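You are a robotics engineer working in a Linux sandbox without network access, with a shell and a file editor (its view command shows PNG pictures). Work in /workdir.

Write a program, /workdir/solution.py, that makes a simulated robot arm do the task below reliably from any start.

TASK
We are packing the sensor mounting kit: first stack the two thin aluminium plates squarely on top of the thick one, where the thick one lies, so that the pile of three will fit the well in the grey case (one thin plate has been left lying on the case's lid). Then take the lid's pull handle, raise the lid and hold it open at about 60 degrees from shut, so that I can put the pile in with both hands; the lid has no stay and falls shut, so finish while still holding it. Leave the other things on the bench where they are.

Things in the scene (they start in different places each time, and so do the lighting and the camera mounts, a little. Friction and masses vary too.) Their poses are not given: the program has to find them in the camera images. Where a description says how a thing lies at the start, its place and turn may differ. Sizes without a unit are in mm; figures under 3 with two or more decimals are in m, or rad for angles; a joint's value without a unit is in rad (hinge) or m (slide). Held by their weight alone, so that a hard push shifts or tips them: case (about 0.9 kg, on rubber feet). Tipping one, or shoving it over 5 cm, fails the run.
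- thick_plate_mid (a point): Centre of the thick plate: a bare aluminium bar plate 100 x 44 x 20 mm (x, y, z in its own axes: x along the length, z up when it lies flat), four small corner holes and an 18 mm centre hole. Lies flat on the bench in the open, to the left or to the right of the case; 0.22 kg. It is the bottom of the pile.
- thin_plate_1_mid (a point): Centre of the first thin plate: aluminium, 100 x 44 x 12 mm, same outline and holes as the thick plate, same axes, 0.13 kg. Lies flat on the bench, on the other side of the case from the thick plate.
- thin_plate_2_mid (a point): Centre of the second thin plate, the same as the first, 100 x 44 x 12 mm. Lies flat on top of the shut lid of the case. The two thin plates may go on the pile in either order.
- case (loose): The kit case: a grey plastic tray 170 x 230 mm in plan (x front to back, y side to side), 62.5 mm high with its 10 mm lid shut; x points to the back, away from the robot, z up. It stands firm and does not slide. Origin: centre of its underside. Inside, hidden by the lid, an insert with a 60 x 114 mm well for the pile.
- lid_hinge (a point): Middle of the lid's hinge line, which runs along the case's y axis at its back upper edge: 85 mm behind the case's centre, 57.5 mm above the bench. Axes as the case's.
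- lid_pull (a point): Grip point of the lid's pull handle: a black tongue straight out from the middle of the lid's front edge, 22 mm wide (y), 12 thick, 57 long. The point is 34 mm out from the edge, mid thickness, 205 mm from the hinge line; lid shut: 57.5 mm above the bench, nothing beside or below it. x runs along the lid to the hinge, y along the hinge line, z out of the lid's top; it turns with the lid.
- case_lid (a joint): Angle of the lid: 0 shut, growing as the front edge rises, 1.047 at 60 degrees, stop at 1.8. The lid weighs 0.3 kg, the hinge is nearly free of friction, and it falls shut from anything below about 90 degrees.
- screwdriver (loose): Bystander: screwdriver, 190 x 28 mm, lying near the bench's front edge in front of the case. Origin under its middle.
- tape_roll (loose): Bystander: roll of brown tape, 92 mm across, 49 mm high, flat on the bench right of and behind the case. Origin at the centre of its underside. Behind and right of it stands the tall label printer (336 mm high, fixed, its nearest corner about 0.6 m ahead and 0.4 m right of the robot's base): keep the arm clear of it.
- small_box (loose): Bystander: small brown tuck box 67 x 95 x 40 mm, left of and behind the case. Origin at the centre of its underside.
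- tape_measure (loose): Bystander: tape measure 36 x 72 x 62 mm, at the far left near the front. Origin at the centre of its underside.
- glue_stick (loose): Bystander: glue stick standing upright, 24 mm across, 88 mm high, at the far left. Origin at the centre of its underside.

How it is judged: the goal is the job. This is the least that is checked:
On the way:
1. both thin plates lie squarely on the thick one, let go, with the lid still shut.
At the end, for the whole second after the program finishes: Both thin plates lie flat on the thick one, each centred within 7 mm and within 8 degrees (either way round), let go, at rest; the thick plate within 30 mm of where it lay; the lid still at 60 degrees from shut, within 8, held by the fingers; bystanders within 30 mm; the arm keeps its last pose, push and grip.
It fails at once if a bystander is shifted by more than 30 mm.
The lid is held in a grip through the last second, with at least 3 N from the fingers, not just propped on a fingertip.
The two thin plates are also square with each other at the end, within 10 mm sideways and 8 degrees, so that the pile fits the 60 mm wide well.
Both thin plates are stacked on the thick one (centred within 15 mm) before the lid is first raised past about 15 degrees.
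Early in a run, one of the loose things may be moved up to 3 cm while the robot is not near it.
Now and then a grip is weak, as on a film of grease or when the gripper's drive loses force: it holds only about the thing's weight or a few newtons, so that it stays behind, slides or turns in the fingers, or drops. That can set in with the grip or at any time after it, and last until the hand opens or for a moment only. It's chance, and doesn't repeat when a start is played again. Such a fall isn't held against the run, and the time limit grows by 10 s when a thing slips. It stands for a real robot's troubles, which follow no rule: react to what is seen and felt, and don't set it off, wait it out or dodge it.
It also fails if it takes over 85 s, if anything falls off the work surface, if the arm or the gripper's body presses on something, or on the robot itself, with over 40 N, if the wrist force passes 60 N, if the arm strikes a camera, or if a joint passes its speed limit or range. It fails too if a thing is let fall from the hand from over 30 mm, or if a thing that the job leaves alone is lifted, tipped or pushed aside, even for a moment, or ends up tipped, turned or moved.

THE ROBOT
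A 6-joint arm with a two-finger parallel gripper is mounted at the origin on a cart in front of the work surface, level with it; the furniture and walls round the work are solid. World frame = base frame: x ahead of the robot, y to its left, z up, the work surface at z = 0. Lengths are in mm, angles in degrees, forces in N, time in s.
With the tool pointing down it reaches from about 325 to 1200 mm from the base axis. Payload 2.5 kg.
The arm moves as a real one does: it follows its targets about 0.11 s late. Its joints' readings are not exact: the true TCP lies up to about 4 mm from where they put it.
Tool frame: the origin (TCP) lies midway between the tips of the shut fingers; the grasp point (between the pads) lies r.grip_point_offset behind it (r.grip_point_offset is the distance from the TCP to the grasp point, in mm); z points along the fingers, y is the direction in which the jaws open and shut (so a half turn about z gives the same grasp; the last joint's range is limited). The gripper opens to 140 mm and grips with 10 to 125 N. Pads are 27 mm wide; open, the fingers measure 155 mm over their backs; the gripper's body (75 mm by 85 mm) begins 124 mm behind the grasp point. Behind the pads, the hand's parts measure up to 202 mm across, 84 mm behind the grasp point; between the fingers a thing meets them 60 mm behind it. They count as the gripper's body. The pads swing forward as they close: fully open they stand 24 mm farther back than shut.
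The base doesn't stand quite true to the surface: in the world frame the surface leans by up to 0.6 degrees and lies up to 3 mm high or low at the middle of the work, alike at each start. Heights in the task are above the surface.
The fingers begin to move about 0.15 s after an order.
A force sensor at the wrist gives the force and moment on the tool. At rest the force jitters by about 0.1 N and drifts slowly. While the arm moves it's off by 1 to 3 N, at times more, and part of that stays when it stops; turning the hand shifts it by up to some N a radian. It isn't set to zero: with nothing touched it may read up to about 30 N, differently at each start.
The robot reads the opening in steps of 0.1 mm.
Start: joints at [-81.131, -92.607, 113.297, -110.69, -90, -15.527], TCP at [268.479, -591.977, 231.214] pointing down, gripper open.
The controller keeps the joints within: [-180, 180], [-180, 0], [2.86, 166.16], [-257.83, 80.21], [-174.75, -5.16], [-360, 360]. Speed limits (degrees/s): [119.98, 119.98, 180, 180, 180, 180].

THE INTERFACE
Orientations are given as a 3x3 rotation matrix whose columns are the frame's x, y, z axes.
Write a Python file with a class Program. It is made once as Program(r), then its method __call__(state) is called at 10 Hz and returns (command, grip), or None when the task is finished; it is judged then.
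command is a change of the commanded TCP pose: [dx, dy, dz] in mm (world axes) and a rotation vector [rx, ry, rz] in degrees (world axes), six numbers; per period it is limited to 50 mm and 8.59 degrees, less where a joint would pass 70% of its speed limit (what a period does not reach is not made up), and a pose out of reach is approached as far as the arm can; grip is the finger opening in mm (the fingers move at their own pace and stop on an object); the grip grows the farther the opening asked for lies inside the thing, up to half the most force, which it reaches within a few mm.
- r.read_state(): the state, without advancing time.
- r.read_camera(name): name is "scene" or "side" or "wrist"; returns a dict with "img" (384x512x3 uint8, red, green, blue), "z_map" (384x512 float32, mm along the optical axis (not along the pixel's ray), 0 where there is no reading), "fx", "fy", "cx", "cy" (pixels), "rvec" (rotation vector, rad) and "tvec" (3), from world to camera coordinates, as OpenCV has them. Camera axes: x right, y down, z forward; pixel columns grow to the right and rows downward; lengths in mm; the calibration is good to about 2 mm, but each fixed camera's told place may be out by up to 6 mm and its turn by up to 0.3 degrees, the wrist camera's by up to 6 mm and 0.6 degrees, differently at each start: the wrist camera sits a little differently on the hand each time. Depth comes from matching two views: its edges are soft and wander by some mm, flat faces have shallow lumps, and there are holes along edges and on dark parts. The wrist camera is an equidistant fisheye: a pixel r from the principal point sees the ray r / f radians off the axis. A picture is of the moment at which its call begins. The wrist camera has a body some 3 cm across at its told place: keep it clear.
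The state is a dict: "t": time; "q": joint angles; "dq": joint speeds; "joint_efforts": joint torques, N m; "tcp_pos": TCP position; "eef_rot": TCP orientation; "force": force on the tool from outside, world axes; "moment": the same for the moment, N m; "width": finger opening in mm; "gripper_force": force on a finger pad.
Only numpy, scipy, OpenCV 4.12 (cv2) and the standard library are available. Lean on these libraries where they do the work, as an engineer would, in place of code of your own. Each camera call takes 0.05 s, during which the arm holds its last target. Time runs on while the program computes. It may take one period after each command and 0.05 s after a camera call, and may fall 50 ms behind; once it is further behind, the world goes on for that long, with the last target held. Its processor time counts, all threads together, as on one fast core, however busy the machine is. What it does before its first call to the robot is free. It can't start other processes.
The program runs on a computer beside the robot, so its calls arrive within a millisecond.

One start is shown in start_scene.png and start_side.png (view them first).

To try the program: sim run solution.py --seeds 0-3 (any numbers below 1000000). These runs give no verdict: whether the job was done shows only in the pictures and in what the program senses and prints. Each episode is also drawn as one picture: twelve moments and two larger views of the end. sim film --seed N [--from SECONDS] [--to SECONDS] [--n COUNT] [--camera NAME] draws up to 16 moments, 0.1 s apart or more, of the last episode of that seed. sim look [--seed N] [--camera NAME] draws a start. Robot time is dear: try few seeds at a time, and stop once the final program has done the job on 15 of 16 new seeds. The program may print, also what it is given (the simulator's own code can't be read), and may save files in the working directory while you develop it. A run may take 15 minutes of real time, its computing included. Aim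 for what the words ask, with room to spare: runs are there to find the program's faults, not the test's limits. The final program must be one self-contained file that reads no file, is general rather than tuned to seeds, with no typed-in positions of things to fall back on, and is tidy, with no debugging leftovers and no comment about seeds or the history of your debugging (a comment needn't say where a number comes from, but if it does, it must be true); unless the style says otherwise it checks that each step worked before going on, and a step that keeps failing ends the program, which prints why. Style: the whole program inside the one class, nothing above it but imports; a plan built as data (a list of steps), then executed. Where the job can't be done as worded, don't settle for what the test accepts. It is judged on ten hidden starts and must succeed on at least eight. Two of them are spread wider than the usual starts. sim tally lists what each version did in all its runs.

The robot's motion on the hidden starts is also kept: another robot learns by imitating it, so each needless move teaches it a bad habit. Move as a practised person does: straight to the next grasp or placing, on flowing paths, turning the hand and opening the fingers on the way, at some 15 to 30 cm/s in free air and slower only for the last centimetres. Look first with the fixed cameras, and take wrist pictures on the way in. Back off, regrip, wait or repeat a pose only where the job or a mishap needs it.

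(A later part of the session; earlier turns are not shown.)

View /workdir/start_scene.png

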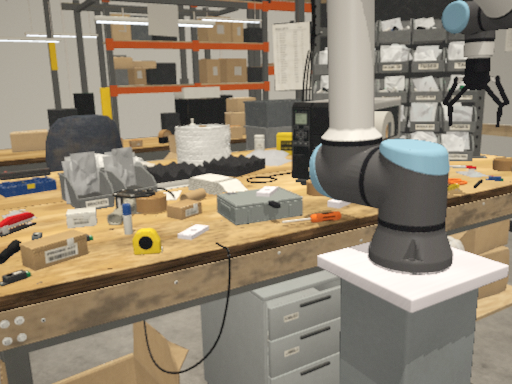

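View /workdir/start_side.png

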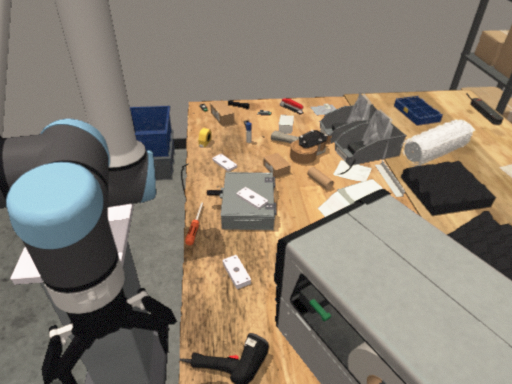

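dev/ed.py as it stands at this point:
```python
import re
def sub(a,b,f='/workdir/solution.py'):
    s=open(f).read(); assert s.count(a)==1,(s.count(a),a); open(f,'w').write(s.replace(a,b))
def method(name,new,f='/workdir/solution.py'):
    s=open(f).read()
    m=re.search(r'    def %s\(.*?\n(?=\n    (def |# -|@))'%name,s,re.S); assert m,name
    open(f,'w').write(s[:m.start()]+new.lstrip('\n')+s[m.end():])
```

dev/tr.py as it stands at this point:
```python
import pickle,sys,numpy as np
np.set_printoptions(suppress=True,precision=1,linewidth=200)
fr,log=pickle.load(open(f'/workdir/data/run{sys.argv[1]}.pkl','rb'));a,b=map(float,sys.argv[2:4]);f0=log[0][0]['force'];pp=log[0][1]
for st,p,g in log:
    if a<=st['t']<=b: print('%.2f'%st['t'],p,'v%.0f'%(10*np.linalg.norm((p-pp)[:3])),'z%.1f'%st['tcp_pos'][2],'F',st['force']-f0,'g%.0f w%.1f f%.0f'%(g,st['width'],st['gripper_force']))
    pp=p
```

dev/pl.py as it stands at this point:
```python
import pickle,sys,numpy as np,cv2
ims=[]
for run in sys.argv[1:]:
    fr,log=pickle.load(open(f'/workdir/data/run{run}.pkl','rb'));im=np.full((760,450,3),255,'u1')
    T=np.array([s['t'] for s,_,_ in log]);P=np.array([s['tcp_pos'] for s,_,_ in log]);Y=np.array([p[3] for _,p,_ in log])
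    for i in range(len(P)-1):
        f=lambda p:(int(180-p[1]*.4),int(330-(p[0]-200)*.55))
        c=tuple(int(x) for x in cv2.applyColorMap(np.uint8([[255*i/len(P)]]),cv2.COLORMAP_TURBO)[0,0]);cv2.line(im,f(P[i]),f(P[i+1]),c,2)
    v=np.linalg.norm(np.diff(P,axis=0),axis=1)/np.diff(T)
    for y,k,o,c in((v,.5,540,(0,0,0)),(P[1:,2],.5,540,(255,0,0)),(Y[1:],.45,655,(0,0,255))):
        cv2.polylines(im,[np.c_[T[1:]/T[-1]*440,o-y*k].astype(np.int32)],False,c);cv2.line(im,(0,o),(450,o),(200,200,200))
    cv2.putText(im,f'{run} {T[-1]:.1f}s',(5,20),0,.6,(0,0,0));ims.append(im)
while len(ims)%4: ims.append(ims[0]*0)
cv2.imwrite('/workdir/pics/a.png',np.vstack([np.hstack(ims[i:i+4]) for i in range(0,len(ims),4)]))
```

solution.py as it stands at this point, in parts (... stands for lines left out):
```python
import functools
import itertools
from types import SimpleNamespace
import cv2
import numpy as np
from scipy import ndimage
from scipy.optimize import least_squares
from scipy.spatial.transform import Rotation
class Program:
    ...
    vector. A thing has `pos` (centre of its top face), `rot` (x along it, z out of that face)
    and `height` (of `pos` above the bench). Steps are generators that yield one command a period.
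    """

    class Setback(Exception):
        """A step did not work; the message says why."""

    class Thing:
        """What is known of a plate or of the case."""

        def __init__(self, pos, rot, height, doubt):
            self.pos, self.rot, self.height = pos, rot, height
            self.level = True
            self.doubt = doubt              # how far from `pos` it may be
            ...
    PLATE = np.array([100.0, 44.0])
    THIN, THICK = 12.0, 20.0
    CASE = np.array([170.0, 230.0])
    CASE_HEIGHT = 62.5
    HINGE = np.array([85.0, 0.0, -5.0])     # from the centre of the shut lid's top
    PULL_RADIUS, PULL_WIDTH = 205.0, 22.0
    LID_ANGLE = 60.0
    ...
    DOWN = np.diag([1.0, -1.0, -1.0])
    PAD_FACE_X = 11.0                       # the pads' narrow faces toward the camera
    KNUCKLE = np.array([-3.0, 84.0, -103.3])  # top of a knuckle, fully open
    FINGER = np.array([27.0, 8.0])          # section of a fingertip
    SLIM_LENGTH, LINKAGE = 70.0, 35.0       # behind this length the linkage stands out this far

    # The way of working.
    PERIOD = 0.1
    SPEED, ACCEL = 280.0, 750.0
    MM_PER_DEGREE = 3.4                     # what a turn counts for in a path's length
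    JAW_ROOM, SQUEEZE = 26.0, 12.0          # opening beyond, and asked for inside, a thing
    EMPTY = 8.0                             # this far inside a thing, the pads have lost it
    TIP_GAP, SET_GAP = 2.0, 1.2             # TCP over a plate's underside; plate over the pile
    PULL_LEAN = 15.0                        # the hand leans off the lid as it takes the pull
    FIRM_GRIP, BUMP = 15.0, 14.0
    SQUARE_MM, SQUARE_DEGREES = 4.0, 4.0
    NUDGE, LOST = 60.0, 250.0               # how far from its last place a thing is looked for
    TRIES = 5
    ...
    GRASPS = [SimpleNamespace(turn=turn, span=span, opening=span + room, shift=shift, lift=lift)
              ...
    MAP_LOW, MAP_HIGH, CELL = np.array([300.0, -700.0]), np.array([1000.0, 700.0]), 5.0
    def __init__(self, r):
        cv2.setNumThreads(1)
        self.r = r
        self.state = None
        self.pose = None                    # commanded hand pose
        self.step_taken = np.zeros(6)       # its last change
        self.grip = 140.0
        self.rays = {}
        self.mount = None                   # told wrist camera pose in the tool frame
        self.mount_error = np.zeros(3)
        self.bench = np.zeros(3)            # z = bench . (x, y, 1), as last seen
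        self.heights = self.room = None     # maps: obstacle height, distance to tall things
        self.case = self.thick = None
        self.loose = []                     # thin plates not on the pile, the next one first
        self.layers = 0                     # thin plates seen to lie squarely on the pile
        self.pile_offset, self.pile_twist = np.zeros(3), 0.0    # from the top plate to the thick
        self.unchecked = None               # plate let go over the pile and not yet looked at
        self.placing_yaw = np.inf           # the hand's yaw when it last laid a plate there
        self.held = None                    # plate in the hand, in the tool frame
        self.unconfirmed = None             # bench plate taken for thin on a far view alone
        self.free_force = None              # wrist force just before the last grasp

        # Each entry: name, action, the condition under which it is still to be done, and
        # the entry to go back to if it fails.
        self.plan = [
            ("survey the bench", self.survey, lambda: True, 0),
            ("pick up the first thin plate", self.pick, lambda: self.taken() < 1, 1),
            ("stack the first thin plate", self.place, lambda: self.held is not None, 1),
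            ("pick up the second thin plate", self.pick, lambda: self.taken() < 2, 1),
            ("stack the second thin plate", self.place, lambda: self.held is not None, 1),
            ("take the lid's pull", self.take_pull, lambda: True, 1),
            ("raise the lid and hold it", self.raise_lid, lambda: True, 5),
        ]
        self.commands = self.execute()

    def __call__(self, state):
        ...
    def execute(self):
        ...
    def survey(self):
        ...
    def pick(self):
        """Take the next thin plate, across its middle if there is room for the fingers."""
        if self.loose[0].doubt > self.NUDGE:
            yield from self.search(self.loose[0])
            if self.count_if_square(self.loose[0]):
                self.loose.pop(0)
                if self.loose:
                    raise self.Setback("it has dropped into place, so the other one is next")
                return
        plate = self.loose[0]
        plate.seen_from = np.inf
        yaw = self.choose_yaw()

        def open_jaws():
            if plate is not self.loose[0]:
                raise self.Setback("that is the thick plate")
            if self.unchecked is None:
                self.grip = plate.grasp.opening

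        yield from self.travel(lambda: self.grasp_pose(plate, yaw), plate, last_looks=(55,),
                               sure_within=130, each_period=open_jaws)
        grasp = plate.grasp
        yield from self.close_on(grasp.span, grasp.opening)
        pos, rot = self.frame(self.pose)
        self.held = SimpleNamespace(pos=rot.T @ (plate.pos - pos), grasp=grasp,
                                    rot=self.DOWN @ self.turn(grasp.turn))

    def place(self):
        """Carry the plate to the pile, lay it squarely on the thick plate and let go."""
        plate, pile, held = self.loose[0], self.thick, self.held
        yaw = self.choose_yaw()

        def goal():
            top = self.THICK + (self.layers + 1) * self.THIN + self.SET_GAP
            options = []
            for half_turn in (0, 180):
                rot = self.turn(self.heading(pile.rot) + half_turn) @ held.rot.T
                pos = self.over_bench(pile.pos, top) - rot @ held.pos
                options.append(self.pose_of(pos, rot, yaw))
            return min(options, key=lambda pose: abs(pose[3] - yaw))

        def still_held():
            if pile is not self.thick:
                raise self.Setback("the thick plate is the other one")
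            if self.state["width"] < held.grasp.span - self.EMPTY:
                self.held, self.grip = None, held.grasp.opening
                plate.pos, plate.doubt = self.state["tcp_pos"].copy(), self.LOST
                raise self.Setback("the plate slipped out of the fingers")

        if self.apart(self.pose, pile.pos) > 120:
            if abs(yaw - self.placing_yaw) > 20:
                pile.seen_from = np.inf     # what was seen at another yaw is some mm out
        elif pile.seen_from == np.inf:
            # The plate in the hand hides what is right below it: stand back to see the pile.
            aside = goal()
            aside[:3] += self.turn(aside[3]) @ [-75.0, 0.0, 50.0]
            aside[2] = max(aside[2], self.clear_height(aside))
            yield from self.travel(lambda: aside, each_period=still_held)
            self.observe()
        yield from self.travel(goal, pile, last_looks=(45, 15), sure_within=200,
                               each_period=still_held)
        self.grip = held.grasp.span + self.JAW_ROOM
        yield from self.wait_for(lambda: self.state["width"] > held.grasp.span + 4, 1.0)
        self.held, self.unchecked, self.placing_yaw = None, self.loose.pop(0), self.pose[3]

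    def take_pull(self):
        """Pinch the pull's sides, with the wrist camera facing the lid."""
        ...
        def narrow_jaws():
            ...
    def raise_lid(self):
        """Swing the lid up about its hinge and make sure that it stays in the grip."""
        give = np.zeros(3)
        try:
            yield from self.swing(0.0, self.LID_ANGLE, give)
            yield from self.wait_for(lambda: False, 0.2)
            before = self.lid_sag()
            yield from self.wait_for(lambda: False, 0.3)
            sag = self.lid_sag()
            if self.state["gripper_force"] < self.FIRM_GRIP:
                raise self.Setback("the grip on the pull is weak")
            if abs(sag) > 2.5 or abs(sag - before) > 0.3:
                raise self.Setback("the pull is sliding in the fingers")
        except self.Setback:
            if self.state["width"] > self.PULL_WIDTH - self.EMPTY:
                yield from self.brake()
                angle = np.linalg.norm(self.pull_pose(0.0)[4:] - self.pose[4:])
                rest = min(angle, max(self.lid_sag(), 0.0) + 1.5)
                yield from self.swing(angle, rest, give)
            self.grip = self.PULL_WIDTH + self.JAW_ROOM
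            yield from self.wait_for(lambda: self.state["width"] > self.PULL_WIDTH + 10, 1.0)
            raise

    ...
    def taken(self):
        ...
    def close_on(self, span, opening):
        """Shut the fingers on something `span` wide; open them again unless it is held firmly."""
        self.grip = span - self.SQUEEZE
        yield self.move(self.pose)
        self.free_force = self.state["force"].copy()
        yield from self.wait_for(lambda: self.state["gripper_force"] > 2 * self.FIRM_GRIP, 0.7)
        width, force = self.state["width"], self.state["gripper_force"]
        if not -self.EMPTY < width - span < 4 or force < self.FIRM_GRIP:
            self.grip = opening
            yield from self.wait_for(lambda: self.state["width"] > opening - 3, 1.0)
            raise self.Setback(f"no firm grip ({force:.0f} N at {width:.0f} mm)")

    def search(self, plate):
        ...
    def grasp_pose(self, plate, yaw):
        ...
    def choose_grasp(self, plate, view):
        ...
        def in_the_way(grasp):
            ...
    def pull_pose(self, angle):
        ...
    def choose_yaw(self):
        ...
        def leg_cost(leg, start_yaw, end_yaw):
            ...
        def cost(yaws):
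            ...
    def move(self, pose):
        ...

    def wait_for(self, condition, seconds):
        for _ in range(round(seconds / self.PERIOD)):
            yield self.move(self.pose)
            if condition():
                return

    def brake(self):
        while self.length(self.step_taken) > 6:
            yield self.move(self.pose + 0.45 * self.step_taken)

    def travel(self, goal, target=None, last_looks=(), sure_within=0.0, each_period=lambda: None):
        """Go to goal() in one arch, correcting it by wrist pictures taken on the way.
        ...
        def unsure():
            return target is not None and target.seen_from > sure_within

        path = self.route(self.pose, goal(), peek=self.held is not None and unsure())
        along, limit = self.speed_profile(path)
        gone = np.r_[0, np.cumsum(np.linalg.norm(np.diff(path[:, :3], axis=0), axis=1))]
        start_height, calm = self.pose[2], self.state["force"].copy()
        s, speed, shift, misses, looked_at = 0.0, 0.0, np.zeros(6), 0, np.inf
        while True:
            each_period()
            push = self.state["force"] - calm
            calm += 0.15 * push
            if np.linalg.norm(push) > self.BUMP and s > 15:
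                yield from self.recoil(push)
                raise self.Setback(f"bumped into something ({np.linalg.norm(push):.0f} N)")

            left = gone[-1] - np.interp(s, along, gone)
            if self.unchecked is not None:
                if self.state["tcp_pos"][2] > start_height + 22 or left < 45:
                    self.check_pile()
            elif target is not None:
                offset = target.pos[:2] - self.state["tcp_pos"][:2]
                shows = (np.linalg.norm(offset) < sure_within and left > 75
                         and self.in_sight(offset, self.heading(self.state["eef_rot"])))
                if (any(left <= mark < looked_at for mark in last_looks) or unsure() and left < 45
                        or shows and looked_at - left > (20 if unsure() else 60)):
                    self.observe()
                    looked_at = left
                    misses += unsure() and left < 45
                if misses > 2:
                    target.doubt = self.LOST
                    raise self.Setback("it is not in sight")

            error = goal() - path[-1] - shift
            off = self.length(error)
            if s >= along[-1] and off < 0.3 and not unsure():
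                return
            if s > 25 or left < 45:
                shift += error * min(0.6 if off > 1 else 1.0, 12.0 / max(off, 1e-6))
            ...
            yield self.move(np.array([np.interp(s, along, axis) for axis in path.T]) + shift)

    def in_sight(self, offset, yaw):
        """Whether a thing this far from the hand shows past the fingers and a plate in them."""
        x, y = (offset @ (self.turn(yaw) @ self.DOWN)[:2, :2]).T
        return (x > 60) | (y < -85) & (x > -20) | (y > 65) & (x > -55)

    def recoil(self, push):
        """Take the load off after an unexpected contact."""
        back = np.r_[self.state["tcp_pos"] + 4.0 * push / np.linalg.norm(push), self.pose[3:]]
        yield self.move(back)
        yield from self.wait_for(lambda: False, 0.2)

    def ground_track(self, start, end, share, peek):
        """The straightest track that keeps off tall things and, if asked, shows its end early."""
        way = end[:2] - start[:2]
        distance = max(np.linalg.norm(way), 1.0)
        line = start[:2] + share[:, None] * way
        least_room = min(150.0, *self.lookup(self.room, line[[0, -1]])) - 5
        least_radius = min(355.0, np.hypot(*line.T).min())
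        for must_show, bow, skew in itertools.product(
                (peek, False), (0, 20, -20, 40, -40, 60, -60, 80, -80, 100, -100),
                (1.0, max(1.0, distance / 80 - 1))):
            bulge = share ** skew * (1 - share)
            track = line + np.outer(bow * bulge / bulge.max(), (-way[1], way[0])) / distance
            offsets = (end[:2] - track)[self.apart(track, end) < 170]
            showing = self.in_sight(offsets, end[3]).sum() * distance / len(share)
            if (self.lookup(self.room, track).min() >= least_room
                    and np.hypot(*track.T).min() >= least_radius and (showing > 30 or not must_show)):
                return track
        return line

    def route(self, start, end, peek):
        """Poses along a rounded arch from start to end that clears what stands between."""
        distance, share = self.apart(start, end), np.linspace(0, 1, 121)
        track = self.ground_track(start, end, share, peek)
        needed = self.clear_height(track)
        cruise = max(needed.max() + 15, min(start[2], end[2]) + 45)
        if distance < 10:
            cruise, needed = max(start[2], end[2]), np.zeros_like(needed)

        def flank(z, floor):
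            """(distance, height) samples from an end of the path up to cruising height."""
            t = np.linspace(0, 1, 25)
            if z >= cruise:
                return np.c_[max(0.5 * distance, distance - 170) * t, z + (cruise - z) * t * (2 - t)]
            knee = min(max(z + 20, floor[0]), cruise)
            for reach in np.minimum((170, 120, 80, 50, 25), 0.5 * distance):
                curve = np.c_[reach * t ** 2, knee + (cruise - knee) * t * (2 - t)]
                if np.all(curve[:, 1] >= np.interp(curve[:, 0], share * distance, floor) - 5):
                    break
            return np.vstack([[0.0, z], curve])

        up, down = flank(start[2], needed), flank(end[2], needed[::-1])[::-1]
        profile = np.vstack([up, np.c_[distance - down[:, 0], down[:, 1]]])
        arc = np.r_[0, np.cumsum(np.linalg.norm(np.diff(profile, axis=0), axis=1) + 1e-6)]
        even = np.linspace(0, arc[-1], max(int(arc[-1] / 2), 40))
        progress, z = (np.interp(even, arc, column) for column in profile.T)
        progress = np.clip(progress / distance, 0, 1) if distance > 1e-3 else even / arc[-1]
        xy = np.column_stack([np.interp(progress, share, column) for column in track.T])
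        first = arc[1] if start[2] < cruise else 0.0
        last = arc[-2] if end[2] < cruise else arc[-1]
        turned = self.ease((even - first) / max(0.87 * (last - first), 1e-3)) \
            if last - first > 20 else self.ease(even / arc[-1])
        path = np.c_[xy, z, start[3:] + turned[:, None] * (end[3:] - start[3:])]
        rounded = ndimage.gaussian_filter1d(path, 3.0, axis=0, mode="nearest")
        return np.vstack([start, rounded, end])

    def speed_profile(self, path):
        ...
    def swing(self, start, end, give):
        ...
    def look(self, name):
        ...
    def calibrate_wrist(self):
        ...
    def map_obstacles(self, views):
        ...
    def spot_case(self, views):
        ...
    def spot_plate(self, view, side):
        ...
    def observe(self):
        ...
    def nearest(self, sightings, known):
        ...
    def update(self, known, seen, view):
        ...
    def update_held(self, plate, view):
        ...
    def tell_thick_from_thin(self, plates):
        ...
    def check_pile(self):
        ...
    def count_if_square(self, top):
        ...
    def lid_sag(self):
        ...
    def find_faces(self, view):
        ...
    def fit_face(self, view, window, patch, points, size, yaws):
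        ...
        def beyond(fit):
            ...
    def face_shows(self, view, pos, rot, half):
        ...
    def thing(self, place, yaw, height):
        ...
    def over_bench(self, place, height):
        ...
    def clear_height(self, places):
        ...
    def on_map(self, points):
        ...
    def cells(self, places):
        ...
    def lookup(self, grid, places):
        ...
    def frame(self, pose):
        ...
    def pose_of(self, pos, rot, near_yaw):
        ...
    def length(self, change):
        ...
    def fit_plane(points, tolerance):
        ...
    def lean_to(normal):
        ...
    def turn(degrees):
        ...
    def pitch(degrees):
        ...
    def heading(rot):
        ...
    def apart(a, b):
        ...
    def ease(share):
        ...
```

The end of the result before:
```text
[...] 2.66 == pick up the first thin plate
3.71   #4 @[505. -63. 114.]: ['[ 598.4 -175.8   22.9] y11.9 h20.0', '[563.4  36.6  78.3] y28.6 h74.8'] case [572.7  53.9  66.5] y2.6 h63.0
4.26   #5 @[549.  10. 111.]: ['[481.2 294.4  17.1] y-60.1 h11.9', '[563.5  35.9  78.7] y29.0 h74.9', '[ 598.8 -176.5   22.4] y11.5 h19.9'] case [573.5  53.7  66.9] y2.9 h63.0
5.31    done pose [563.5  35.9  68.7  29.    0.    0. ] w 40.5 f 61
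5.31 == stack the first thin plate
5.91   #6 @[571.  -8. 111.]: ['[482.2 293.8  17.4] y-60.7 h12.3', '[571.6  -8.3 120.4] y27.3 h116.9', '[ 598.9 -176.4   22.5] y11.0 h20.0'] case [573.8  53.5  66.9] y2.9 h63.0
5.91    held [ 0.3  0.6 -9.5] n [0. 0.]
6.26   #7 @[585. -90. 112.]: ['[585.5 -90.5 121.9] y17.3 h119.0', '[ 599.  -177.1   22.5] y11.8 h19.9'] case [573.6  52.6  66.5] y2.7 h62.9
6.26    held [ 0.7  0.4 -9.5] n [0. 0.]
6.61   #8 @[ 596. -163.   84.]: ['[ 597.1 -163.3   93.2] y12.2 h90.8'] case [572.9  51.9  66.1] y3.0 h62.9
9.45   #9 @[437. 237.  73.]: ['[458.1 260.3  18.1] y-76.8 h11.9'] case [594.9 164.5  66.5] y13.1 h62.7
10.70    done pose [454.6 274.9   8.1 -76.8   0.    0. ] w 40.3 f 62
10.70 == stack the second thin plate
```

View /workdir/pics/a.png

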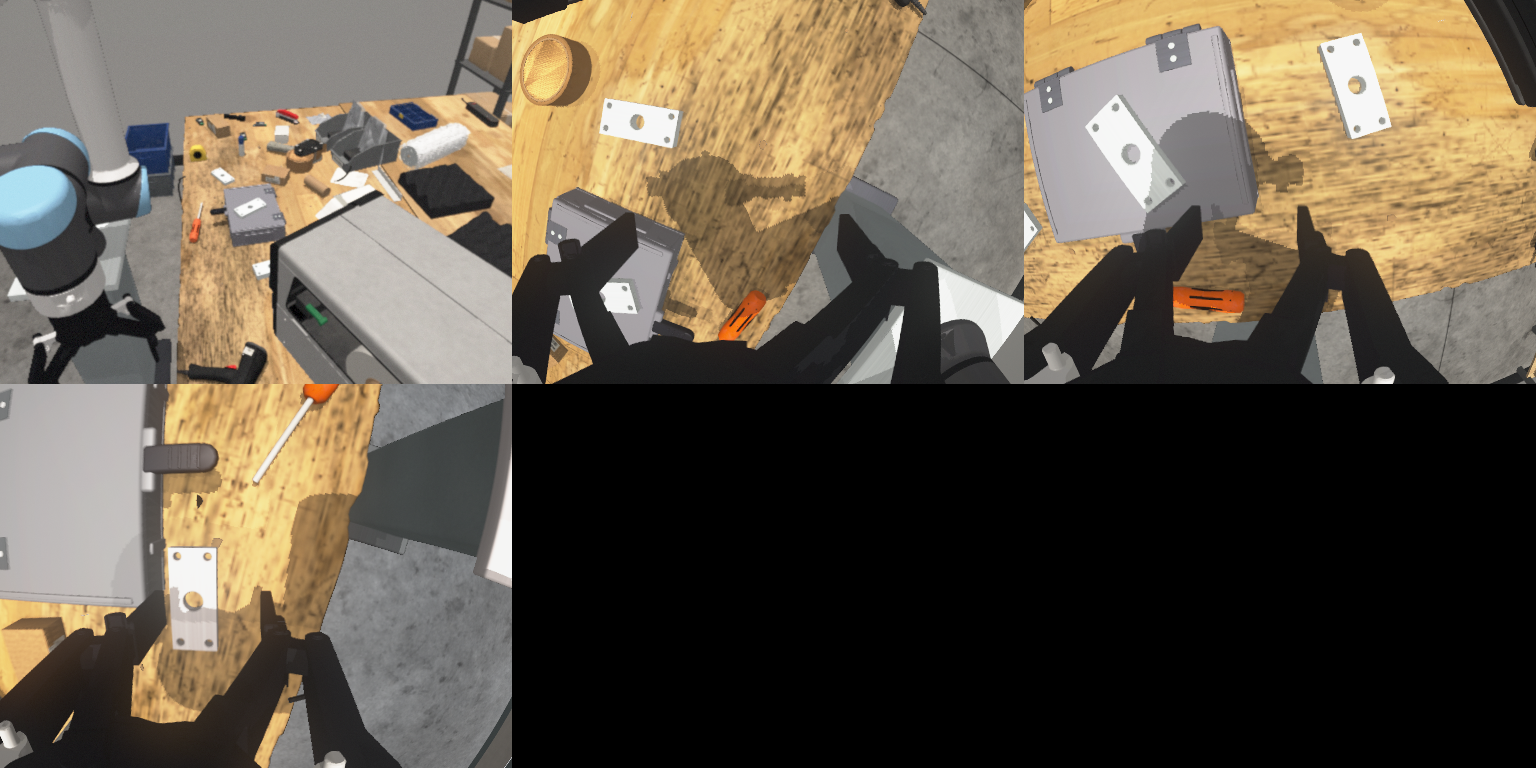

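```bash
cd /workdir; head -16 data/run20.txt | cut -c1-260; cat > dev/gap.py <<'E'
import re,numpy as np,glob
for i in range(1,len(glob.glob('/workdir/data/run*.txt'))):
    t=open(f'/workdir/data/run{i}.txt').read();l=[x for x in t.split('\n') if ' err ' in x][0]
    th=[(np.array(a.split(),float),float(b),float(h)) for a,b,h in re.findall(r'\[ ?([-\d. ]+)\] y([-\d.]+) h([\d.]+)',l)]
    R=lambda a:np.array([[np.cos(a),-np.sin(a)],[np.sin(a),np.cos(a)]])
    c=th[0];o=[]
    for p,y,h in th[1:]:
        if h>40: continue
        g=np.mgrid[-50:51:5,-22:23:4].reshape(2,-1).T@R(np.radians(y)).T+p[:2]
        q=np.abs((g-c[0][:2])@R(np.radians(c[1])))-[85,115];o.append((h,p[:2].round().tolist(),round(np.linalg.norm(np.maximum(q,0),axis=1).min())))
    print(i,c[0][:2],c[1],o)
E
python3 dev/gap.py
```

```text
0.00 == survey the bench
0.00 err [ 2.1 -5.1 -4.8] case [592.5 162.5  60.8] y12.0 h62.5 thick [ 538.  -251.8   15.9] y-3.2 h20.0 loose ['[602.6 110.9  72.5] y39.8 h74.5', '[438.5 240.6  12.1] y-76.6 h12.0']
0.00    done pose [ 268.5 -592.   231.2  -65.6   -0.     0. ] w 140.0 f 0
0.00 == pick up the first thin plate
2.95   #3 @[558.  16. 115.]: ['[601.3 101.3  78.5] y39.3 h74.8', '[437.9 237.6  18.6] y-76.5 h11.8'] case [596.1 160.1  67. ] y13.1 h62.8
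3.30   #4 @[591.  80. 114.]: ['[601.1 101.6  79. ] y39.4 h74.7', '[437.1 237.7  19.1] y-75.8 h11.6'] case [595.9 160.1  67.5] y13.0 h62.8
4.35    done pose [601.1 101.6  69.   39.4   0.    0. ] w 40.5 f 61
4.35 == stack the first thin plate
5.55   #5 @[ 564. -105.  115.]: ['[ 565.5 -105.2  124.2] y11.1 h120.9', '[ 541.8 -249.8   22.1] y-3.9 h19.9'] case [595.7 159.1  68.3] y13.2 h62.9
5.55    held [ 1.   0.3 -9.6] n [0. 0.]
6.10   #6 @[ 544. -232.   81.]: ['[ 545.3 -232.    90.7] y-3.1 h88.2'] case None
6.10    held [ 1.   0.4 -9.6] n [0. 0.]
6.45   #7 @[ 541. -249.   44.]: ['[ 541.4 -249.7   53.8] y-3.2 h51.4'] case None
6.45    held [ 0.7  0.4 -9.6] n [0. 0.]
7.00    done pose [ 541.1 -249.7   26.    -3.9    0.     0. ] w 50.3 f 0
7.00 == pick up the second thin plate
1 [602.5  57.5] -16.0 [(20.0, [397.0, 252.0], 134), (12.0, [435.0, -174.0], 101)]
2 [602.5 -12.5] -16.0 [(20.0, [500.0, -273.0], 129), (12.0, [536.0, 339.0], 175)]
3 [622.5 -57.5] 12.0 [(20.0, [415.0, 338.0], 282), (12.0, [456.0, -318.0], 115)]
4 [602.5 -17.5] 8.0 [(20.0, [471.0, -298.0], 134), (12.0, [427.0, 260.0], 161)]
5 [607.5  57.5] -8.0 [(20.0, [398.0, 229.0], 95), (12.0, [493.0, -322.0], 251)]
6 [557.5  67.5] -20.0 [(20.0, [395.0, 232.0], 69), (12.0, [494.0, -266.0], 173)]
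7 [602.5 -27.5] -4.0 [(20.0, [540.0, 267.0], 122), (12.0, [557.0, -221.0], 32)]
8 [577.5  67.5] -24.0 [(20.0, [491.0, -296.0], 211), (12.0, [475.0, 368.0], 154)]
9 [582.5  57.5] 8.0 [(20.0, [396.0, 267.0], 85), (12.0, [399.0, -301.0], 208)]
10 [567.5  52.5] 20.0 [(20.0, [422.0, -235.0], 130), (12.0, [464.0, 324.0], 136)]
11 [567.5  52.5] -24.0 [(20.0, [452.0, -333.0], 230), (12.0, [581.0, 344.0], 113)]
12 [572.5 102.5] 4.0 [(20.0, [471.0, -323.0], 280), (12.0, [526.0, 359.0], 117)]
13 [547.5  17.5] 12.0 [(20.0, [454.0, 411.0], 237), (12.0, [521.0, -232.0], 69)]
14 [557.5  67.5] -20.0 [(20.0, [395.0, 232.0], 69), (12.0, [494.0, -266.0], 173)]
15 [602.5 -27.5] -4.0 [(20.0, [540.0, 267.0], 122), (12.0, [557.0, -221.0], 32)]
16 [577.5  67.5] -24.0 [(20.0, [491.0, -296.0], 211), (12.0, [475.0, 368.0], 154)]
17 [582.5 -12.5] 12.0 [(20.0, [499.0, -250.0], 88), (12.0, [521.0, 277.0], 147)]
18 [572.5 102.5] 4.0 [(20.0, [471.0, -323.0], 280), (12.0, [526.0, 359.0], 117)]
19 [567.5  52.5] 4.0 [(20.0, [598.0, -175.0], 86), (12.0, [486.0, 318.0], 101)]
20 [592.5 162.5] 12.0 [(20.0, [538.0, -252.0], 261), (12.0, [438.0, 241.0], 26)]
21 [612.5  77.5] 24.0 [(20.0, [392.0, -243.0], 208), (12.0, [478.0, 291.0], 80)]
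```

```bash
cd /workdir; cat > dev/e6.py <<'E'
from ed import *
sub('''    class Thing:''','''    class Bump(Setback):
        """The hand met something unexpected."""

    class Thing:''')
sub('''                if self.loose:
                    raise self.Setback("it has dropped into place, so the other one is next")
''','')
sub('''second thin plate", self.place, lambda: self.held is not None, 1)''','''second thin plate", self.place, lambda: self.held is not None, 3)''')
sub('''self.take_pull, lambda: True, 1)''','''self.take_pull, lambda: True, 3)''')
sub('''        yield from self.travel(goal, pile, last_looks=(45, 15), sure_within=200,
                               each_period=still_held)
        self.grip = held.grasp.span + self.JAW_ROOM
''','''        try:
            yield from self.travel(goal, pile, last_looks=(45, 15), sure_within=200,
                                   each_period=still_held)
        except self.Bump:
            if self.length(self.pose - goal()) > 15:    # otherwise it has touched down early
                raise
        self.grip = held.grasp.span + self.LET_GO
''')
sub("    EMPTY = 8.0 ","    LET_GO = 14.0                           # opening beyond a plate when leaving it on the pile\n    EMPTY = 8.0 ")
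sub('raise self.Setback(f"bumped','raise self.Bump(f"bumped')
method('recoil','''
    def recoil(self, push):
        """Take the load off after an unexpected contact; an empty hand also rises clear."""
        yield self.move(np.r_[self.state["tcp_pos"] + push / np.linalg.norm(push), self.pose[3:]])
        for rise in (5, 10, 12, 8, 3) if self.held is None else (0, 0):
            yield self.move(self.pose + [0, 0, rise, 0, 0, 0])
''')
sub('''opening - 3, 1.0)
''','''opening - 3, 1.0)
            self.observe()
''')
sub('''            if s > 25 or left < 45:
''','''            if off > 10 and left < 20:
                raise self.Setback("it is not where it was")
            if s > 25 or left < 45:
''')
s=open('/workdir/solution.py').read().replace("self.wait_for(lambda: False, ","self.pause(");open('/workdir/solution.py','w').write(s)
sub('''    def brake(self):''','''    def pause(self, seconds):
        yield from self.wait_for(lambda: False, seconds)

    def brake(self):''')
method('ground_track','''
    def ground_track(self, start, end, share, peek):
        """The straightest track that keeps off tall things and, if asked, shows its end early."""
        way = end[:2] - start[:2]
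        distance = max(np.linalg.norm(way), 1.0)
        line = start[:2] + share[:, None] * way
        least_room = min(135.0, *self.lookup(self.room, line[[0, -1]])) - 5
        least_radius = min(355.0, np.hypot(*line.T).min())
        bows = (0, 20, -20, 40, -40, 60, -60, 80, -80, 100, -100)
        late = [max(1.0, distance / before - 1) for before in (110, 75, 45)]
        shapes = [(bow, skew, True) for bow in bows for skew in late if peek]
        for bow, skew, must_show in shapes + [(bow, 1.0, False) for bow in bows]:
            bulge = share ** skew * (1 - share)
            track = line + np.outer(bow * bulge / bulge.max(), (-way[1], way[0])) / distance
            shows = self.in_sight(end[:2] - track, end[3]) & (self.apart(track, end) < 170)
            showing = np.linalg.norm(np.diff(track, axis=0), axis=1) @ shows[1:]
            if (self.lookup(self.room, track).min() >= least_room
                    and np.hypot(*track.T).min() >= least_radius and (showing > 35 or not must_show)):
                return track
        return line
''')
sub('''                shows = (np.linalg.norm(offset) < sure_within and left > 75
''','''                shows = (np.linalg.norm(offset) < sure_within and (left > 75 or unsure())
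''')
sub("(20 if unsure() else 60)","(15 if unsure() else 60)")
E
cd dev; python3 e6.py; cd ..; cat > dev/fault.txt <<'E'

_L=Program
class Program(_L):
    FAULTS=None
    def __call__(s,st):
        out=super().__call__(st)
        if not hasattr(s,'fault'):
            s.fault=FAULTS[int(abs(s.mount_error[0])*1e4)%len(FAULTS)] if isinstance(FAULTS,list) else FAULTS; s.left=None; print('fault',s.fault)
        if out is None: return None
        kind,layer,x=s.fault
        if s.left is None:
            if kind=='plate' and s.held is not None and s.layers==layer and s.apart(st['tcp_pos'],s.thick.pos)<x: s.left=3
            if kind=='stay' and s.held is not None and s.layers==layer: s.left=3
            if kind=='lid' and s.layers==2 and st['gripper_force']>30 and st['tcp_pos'][2]>x: s.left=3
        if s.left:
            s.left-=1
            return out[0],(26 if kind=='lid' else 48)
        return out
E
cat > dev/gf.sh <<'E'
cd /workdir; (cat solution.py dev/wrap.txt; echo "FAULTS=$2"; cat dev/fault.txt) > dev/faulty.py; sim run dev/faulty.py --seeds $1
E
sh dev/gf.sh 16 "('lid',2,150)"; sh dev/gf.sh 17 "('stay',0,0)"; sh dev/gf.sh 18 "('plate',0,260)"; sh dev/gf.sh 19 "('plate',1,90)"
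```

```text
seed 16: ran (25.2 s)
  peaks (forces smoothed over 0.04 s; joint_speed as a share of its limit): {'wrist_N': 14.58, 'joint_speed': 0.51}
  printed:
    fault ('lid', 2, 150)
    square True off [0.2 0.2] tw 0.3 h 32.0
    square True off [0.1 0.3] tw 0.4 h 44.1
    18.9 s: could not raise the lid and hold it: the grip on the pull is weak
    23.7 s: the plates are stacked and the lid is held open.
    log 22 sag -0.13 grip 62 lag 0.5
seed 16 drawn, picture: /workdir/pics/film_32_16.png
1 run
seed 17: ran (24.75 s, 0.05 s of it while the program computed)
  peaks (forces smoothed over 0.04 s; joint_speed as a share of its limit): {'wrist_N': 15.66, 'joint_speed': 0.48}
  printed:
    fault ('stay', 0, 0)
    4.5 s: could not stack the first thin plate: the plate slipped out of the fingers
    square False off [138.5 330.6] tw -32.5 h 75.1
    square True off [-0.1  0.7] tw -0.6 h 32.1
    square True off [-0.   0.1] tw -0.3 h 44.1
    23.2 s: the plates are stacked and the lid is held open.
    log 23 sag -0.86 grip 62 lag 0.4
seed 17 drawn, picture: /workdir/pics/film_33_17.png
1 run
seed 18: ran (29.87 s, 0.12 s of it while the program computed)
  peaks (forces smoothed over 0.04 s; joint_speed as a share of its limit): {'wrist_N': 13.61, 'joint_speed': 0.57}
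  printed:
    fault ('plate', 0, 260)
    5.8 s: could not stack the first thin plate: the plate slipped out of the fingers
    square False off [ 70.2 163.4] tw 26.9 h 12.0
    square True off [-0.   0.2] tw -0.3 h 31.9
    16.1 s: could not stack the second thin plate: the plate slipped out of the fingers
    square False off [136.2 774.4] tw -75.9 h 12.0
    square True off [0.1 0.2] tw 0.4 h 43.9
    28.4 s: the plates are stacked and the lid is held open.
    log 24 sag -0.87 grip 62 lag 0.4
seed 18 drawn, picture: /workdir/pics/film_34_18.png
1 run
seed 19: ran (23.26 s, 0.11 s of it while the program computed)
  peaks (forces smoothed over 0.04 s; joint_speed as a share of its limit): {'wrist_N': 12.37, 'joint_speed': 0.36}
  printed:
    fault ('plate', 1, 90)
    square True off [-0.3  0.6] tw -0.9 h 32.0
    14.2 s: could not stack the second thin plate: the plate slipped out of the fingers
    square False off [-3.1  5.4] tw 0.9 h 44.0
    square True off [0. 1.] tw -0.1 h 44.0
    21.8 s: the plates are stacked and the lid is held open.
    log 25 sag -0.79 grip 62 lag 0.5
seed 19 drawn, picture: /workdir/pics/film_35_19.png
1 run
```

```bash
cd /workdir; python3 dev/tr.py 22 17.9 21.6 | cut -c1-140; grep sag data/run22.txt;  python3 dev/tr.py 24 15.2 18.2 | cut -c1-140; python3 dev/pl.py 22 23 24 25
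```

View /workdir/pics/a.png

```text
17.90 [539.6  48.4 187.8  23.6 -11.8  27. ] v138 z164.1 F [-4.7 -2.5  6.6] g10 w19.5 f62
18.00 [547.3  51.8 197.5  23.6 -13.2  30.3] v128 z176.3 F [-0.4 -0.3 -0.2] g10 w25.5 f0
18.10 [554.8  55.1 205.8  23.6 -14.6  33.4] v116 z187.3 F [-0.9 -0.1  0.1] g10 w25.9 f0
18.20 [561.6  58.  212.6  23.6 -15.7  36. ] v101 z197.0 F [1.1 0.1 0.1] g10 w25.9 f0
18.30 [564.7  59.4 215.6  23.6 -16.2  37.2] v45 z205.3 F [ 1.3  0.9 -0. ] g10 w16.1 f0
18.40 [564.8  59.4 215.5  23.6 -16.2  37.2] v2 z211.5 F [2.2 0.5 1.3] g10 w10.0 f0
18.55 [564.8  59.4 215.5  23.6 -16.2  37.2] v0 z215.1 F [ 0.7  0.3 -0.1] g48 w10.0 f0
18.65 [564.8  59.4 215.5  23.6 -16.2  37.2] v0 z215.4 F [ 0.4  0.3 -0.1] g48 w10.0 f0
18.75 [564.8  59.4 215.5  23.6 -16.2  37.2] v0 z215.5 F [-0.   0.1 -0.2] g48 w19.9 f0
18.85 [563.6  58.9 208.1  23.6 -15.9  36.5] v75 z215.5 F [ 0.1  0.1 -0.2] g48 w44.8 f0
18.95 [561.   57.8 193.7  23.6 -14.5  33.2] v147 z214.1 F [0.3 0.1 0.7] g48 w47.9 f0
19.05 [558.1  56.5 178.5  23.6 -11.9  27.2] v156 z206.5 F [ 0.8  1.5 -1. ] g48 w47.9 f0
19.15 [554.9  55.1 163.9  23.6  -8.6  19.6] v150 z192.9 F [ 0.7  1.3 -1.2] g48 w47.9 f0
19.25 [551.7  53.7 150.8  23.6  -5.3  12.1] v135 z177.9 F [ 2.8 -0.5 -0.8] g48 w47.9 f0
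19.35 [547.8  52.  138.   23.6  -2.    4.5] v135 z163.7 F [0.5 0.3 1. ] g48 w47.9 f0
19.45 [542.2  49.6 124.7  23.6   1.3  -3. ] v147 z150.5 F [1.4 0.7 1. ] g48 w47.9 f0
19.55 [536.5  47.  116.9  23.6   3.7  -8.4] v100 z137.6 F [2.4 0.2 1. ] g48 w47.9 f0
19.70 [517.5  38.7 113.3  23.6   5.8 -13.4] v210 z123.7 F [2.4 0.7 0. ] g48 w47.9 f0
19.80 [507.2  34.2 107.5  23.6   6.  -13.7] v126 z117.9 F [ 3.1  2.5 -1.3] g48 w47.9 f0
19.90 [503.   32.4  94.4  23.6   6.  -13.7] v139 z112.7 F [-2.8 -0.9 -1.1] g48 w47.9 f0
20.00 [502.8  32.3  76.7  23.6   6.  -13.7] v178 z106.0 F [-0.3  0.3  0.7] g48 w47.9 f0
20.10 [502.8  32.3  65.7  23.6   6.  -13.7] v109 z93.8 F [-0.4  0.1  1.4] g48 w47.9 f0
20.25 [502.8  32.3  57.4  23.6   6.  -13.7] v83 z75.8 F [ 0.8  0.6 -0.1] g48 w47.9 f0
20.35 [502.8  32.3  51.6  23.6   6.  -13.7] v59 z66.4 F [0.7 0.3 1.3] g48 w47.9 f0
20.45 [502.8  32.3  47.4  23.6   6.  -13.7] v42 z58.0 F [ 0.6  1.2 -0.6] g48 w47.9 f0
20.55 [502.8  32.3  44.3  23.6   6.  -13.7] v30 z52.0 F [0.8 0.2 0.5] g48 w47.9 f0
20.65 [502.8  32.3  43.7  23.6   6.  -13.7] v6 z47.6 F [ 0.4  0.4 -0. ] g48 w47.9 f0
20.75 [502.8  32.3  43.7  23.6   6.  -13.7] v0 z44.8 F [ 0.2  0.8 -0.1] g10 w47.9 f0
20.85 [502.8  32.3  43.7  23.6   6.  -13.7] v0 z43.9 F [0.5 0.5 0. ] g10 w47.9 f0
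20.95 [502.8  32.3  43.7  23.6   6.  -13.7] v0 z43.7 F [0.5 0.3 0.2] g10 w38.1 f0
21.05 [502.7  32.2  45.1  23.6   5.8 -13.4] v14 z43.9 F [-5.9  0.9 10.5] g10 w19.5 f62
21.15 [502.4  32.1  49.1  23.6   5.4 -12.3] v40 z44.1 F [ 1.2  1.  -0.9] g10 w19.5 f61
21.25 [502.1  32.   55.4  23.6   4.7 -10.7] v63 z45.5 F [ 2.7  1.  -1.7] g10 w19.5 f61
21.35 [502.   32.   63.7  23.6   3.7  -8.5] v83 z49.3 F [ 2.  -0.2 -1.8] g10 w19.5 f61
21.45 [502.3  32.1  73.8  23.6   2.6  -5.9] v101 z55.4 F [ 0.  -0.2 -2.4] g10 w19.5 f61
21.55 [503.3  32.5  85.4  23.6   1.2  -2.8] v116 z63.4 F [-2.8 -1.5 -1.9] g10 w19.5 f61
18.40 sag 60.00
23.35 sag -0.12
23.70 sag -0.13
15.22 [560.6 427.3   9.3  11.5   0.    0. ] v9 z13.7 F [ 0.2 -0.9 -0.4] g70 w69.9 f0
15.32 [560.6 427.3   9.3  11.5   0.    0. ] v0 z10.7 F [ 0.6 -0.5 -0.7] g32 w69.9 f0
15.42 [560.6 427.3   9.3  11.5   0.    0. ] v0 z9.5 F [ 0.2 -0.6 -0.3] g32 w69.9 f0
15.52 [560.6 427.3   9.3  11.5   0.    0. ] v0 z9.3 F [ 0.2 -0.5 -0.2] g32 w60.1 f0
15.62 [560.6 427.3  16.8  11.5   0.    0. ] v75 z9.9 F [1.6 0.6 0.7] g32 w40.2 f64
15.72 [560.6 427.3  31.8  11.5   0.    0. ] v150 z10.7 F [ 0.6 -0.9 -3. ] g32 w40.2 f64
15.82 [560.6 427.3  54.3  11.5   0.    0. ] v225 z17.8 F [ 1.3 -0.8 -2.6] g32 w40.2 f64
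15.92 [560.6 427.3  81.7  11.5   0.    0. ] v274 z32.5 F [-0.2 -1.3 -1.2] g32 w43.1 f15
16.02 [560.6 427.2  99.1  11.5   0.    0. ] v174 z54.4 F [ 0.3 -1.5 -1.1] g32 w43.1 f14
16.12 [560.6 427.1 106.9  11.5   0.    0. ] v78 z79.3 F [0.9 1.3 0.4] g70 w33.1 f0
16.22 [560.6 427.1 110.4  11.5   0.    0. ] v35 z97.1 F [ 0.8 -0.4  0.9] g70 w32.0 f0
16.32 [560.6 427.1 110.4  11.5   0.    0. ] v0 z106.1 F [ 0.9 -0.6  0. ] g70 w41.9 f0
16.42 [560.6 427.1 110.4  11.5   0.    0. ] v0 z109.8 F [-0.1 -0.6  0.7] g70 w66.8 f0
16.52 [560.6 427.1 110.4  11.5   0.    0. ] v0 z110.5 F [ 0.4 -0.6 -0.2] g70 w69.9 f0
16.62 [559.2 426.6 103.1  11.8   0.    0. ] v75 z110.4 F [ 0.1 -0.6 -0.4] g70 w69.9 f0
16.77 [558.7 426.5  88.1  12.7   0.    0. ] v150 z109.2 F [ 0.2 -1.1  0.1] g70 w69.9 f0
16.87 [558.6 426.4  66.7  14.5   0.    0. ] v214 z102.0 F [-0.2 -1.3  0.8] g70 w69.9 f0
16.97 [558.5 426.4  53.8  15.4   0.    0. ] v128 z87.3 F [-1.4  0.8  0.8] g70 w69.9 f0
17.07 [558.8 426.6  37.9  16.    0.    0. ] v160 z68.5 F [ 0.7 -0.4 -2.1] g70 w69.9 f0
17.22 [558.8 426.6  28.1  16.    0.    0. ] v97 z51.7 F [ 0.1 -0.6  1.1] g70 w69.9 f0
17.32 [558.8 426.6  20.8  16.    0.    0. ] v74 z39.1 F [-0.6 -1.3 -0.4] g70 w69.9 f0
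17.42 [558.8 426.6  15.6  16.    0.    0. ] v52 z28.8 F [ 0.9 -0.7 -0.4] g70 w69.9 f0
17.52 [558.8 426.6  11.8  16.    0.    0. ] v38 z21.3 F [0.3 0.2 0.3] g70 w69.9 f0
17.62 [558.8 426.6   9.4  16.    0.    0. ] v24 z15.9 F [ 0.3  0.2 -0.7] g70 w69.9 f0
17.72 [558.8 426.6   9.4  16.    0.    0. ] v0 z12.1 F [-0.1 -0.6 -0.2] g32 w69.9 f0
17.82 [558.8 426.6   9.4  16.    0.    0. ] v0 z9.8 F [ 0.  -0.2 -0.3] g32 w69.9 f0
17.92 [558.8 426.6   9.4  16.    0.    0. ] v0 z9.3 F [ 0.5 -0.7 -0.3] g32 w60.1 f0
18.02 [558.8 426.6  16.9  16.    0.    0. ] v75 z9.9 F [1.9 0.5 0.9] g32 w40.2 f64
18.12 [558.8 426.6  31.9  16.    0.    0. ] v150 z10.7 F [ 0.3 -0.5 -1.6] g32 w40.2 f64
```

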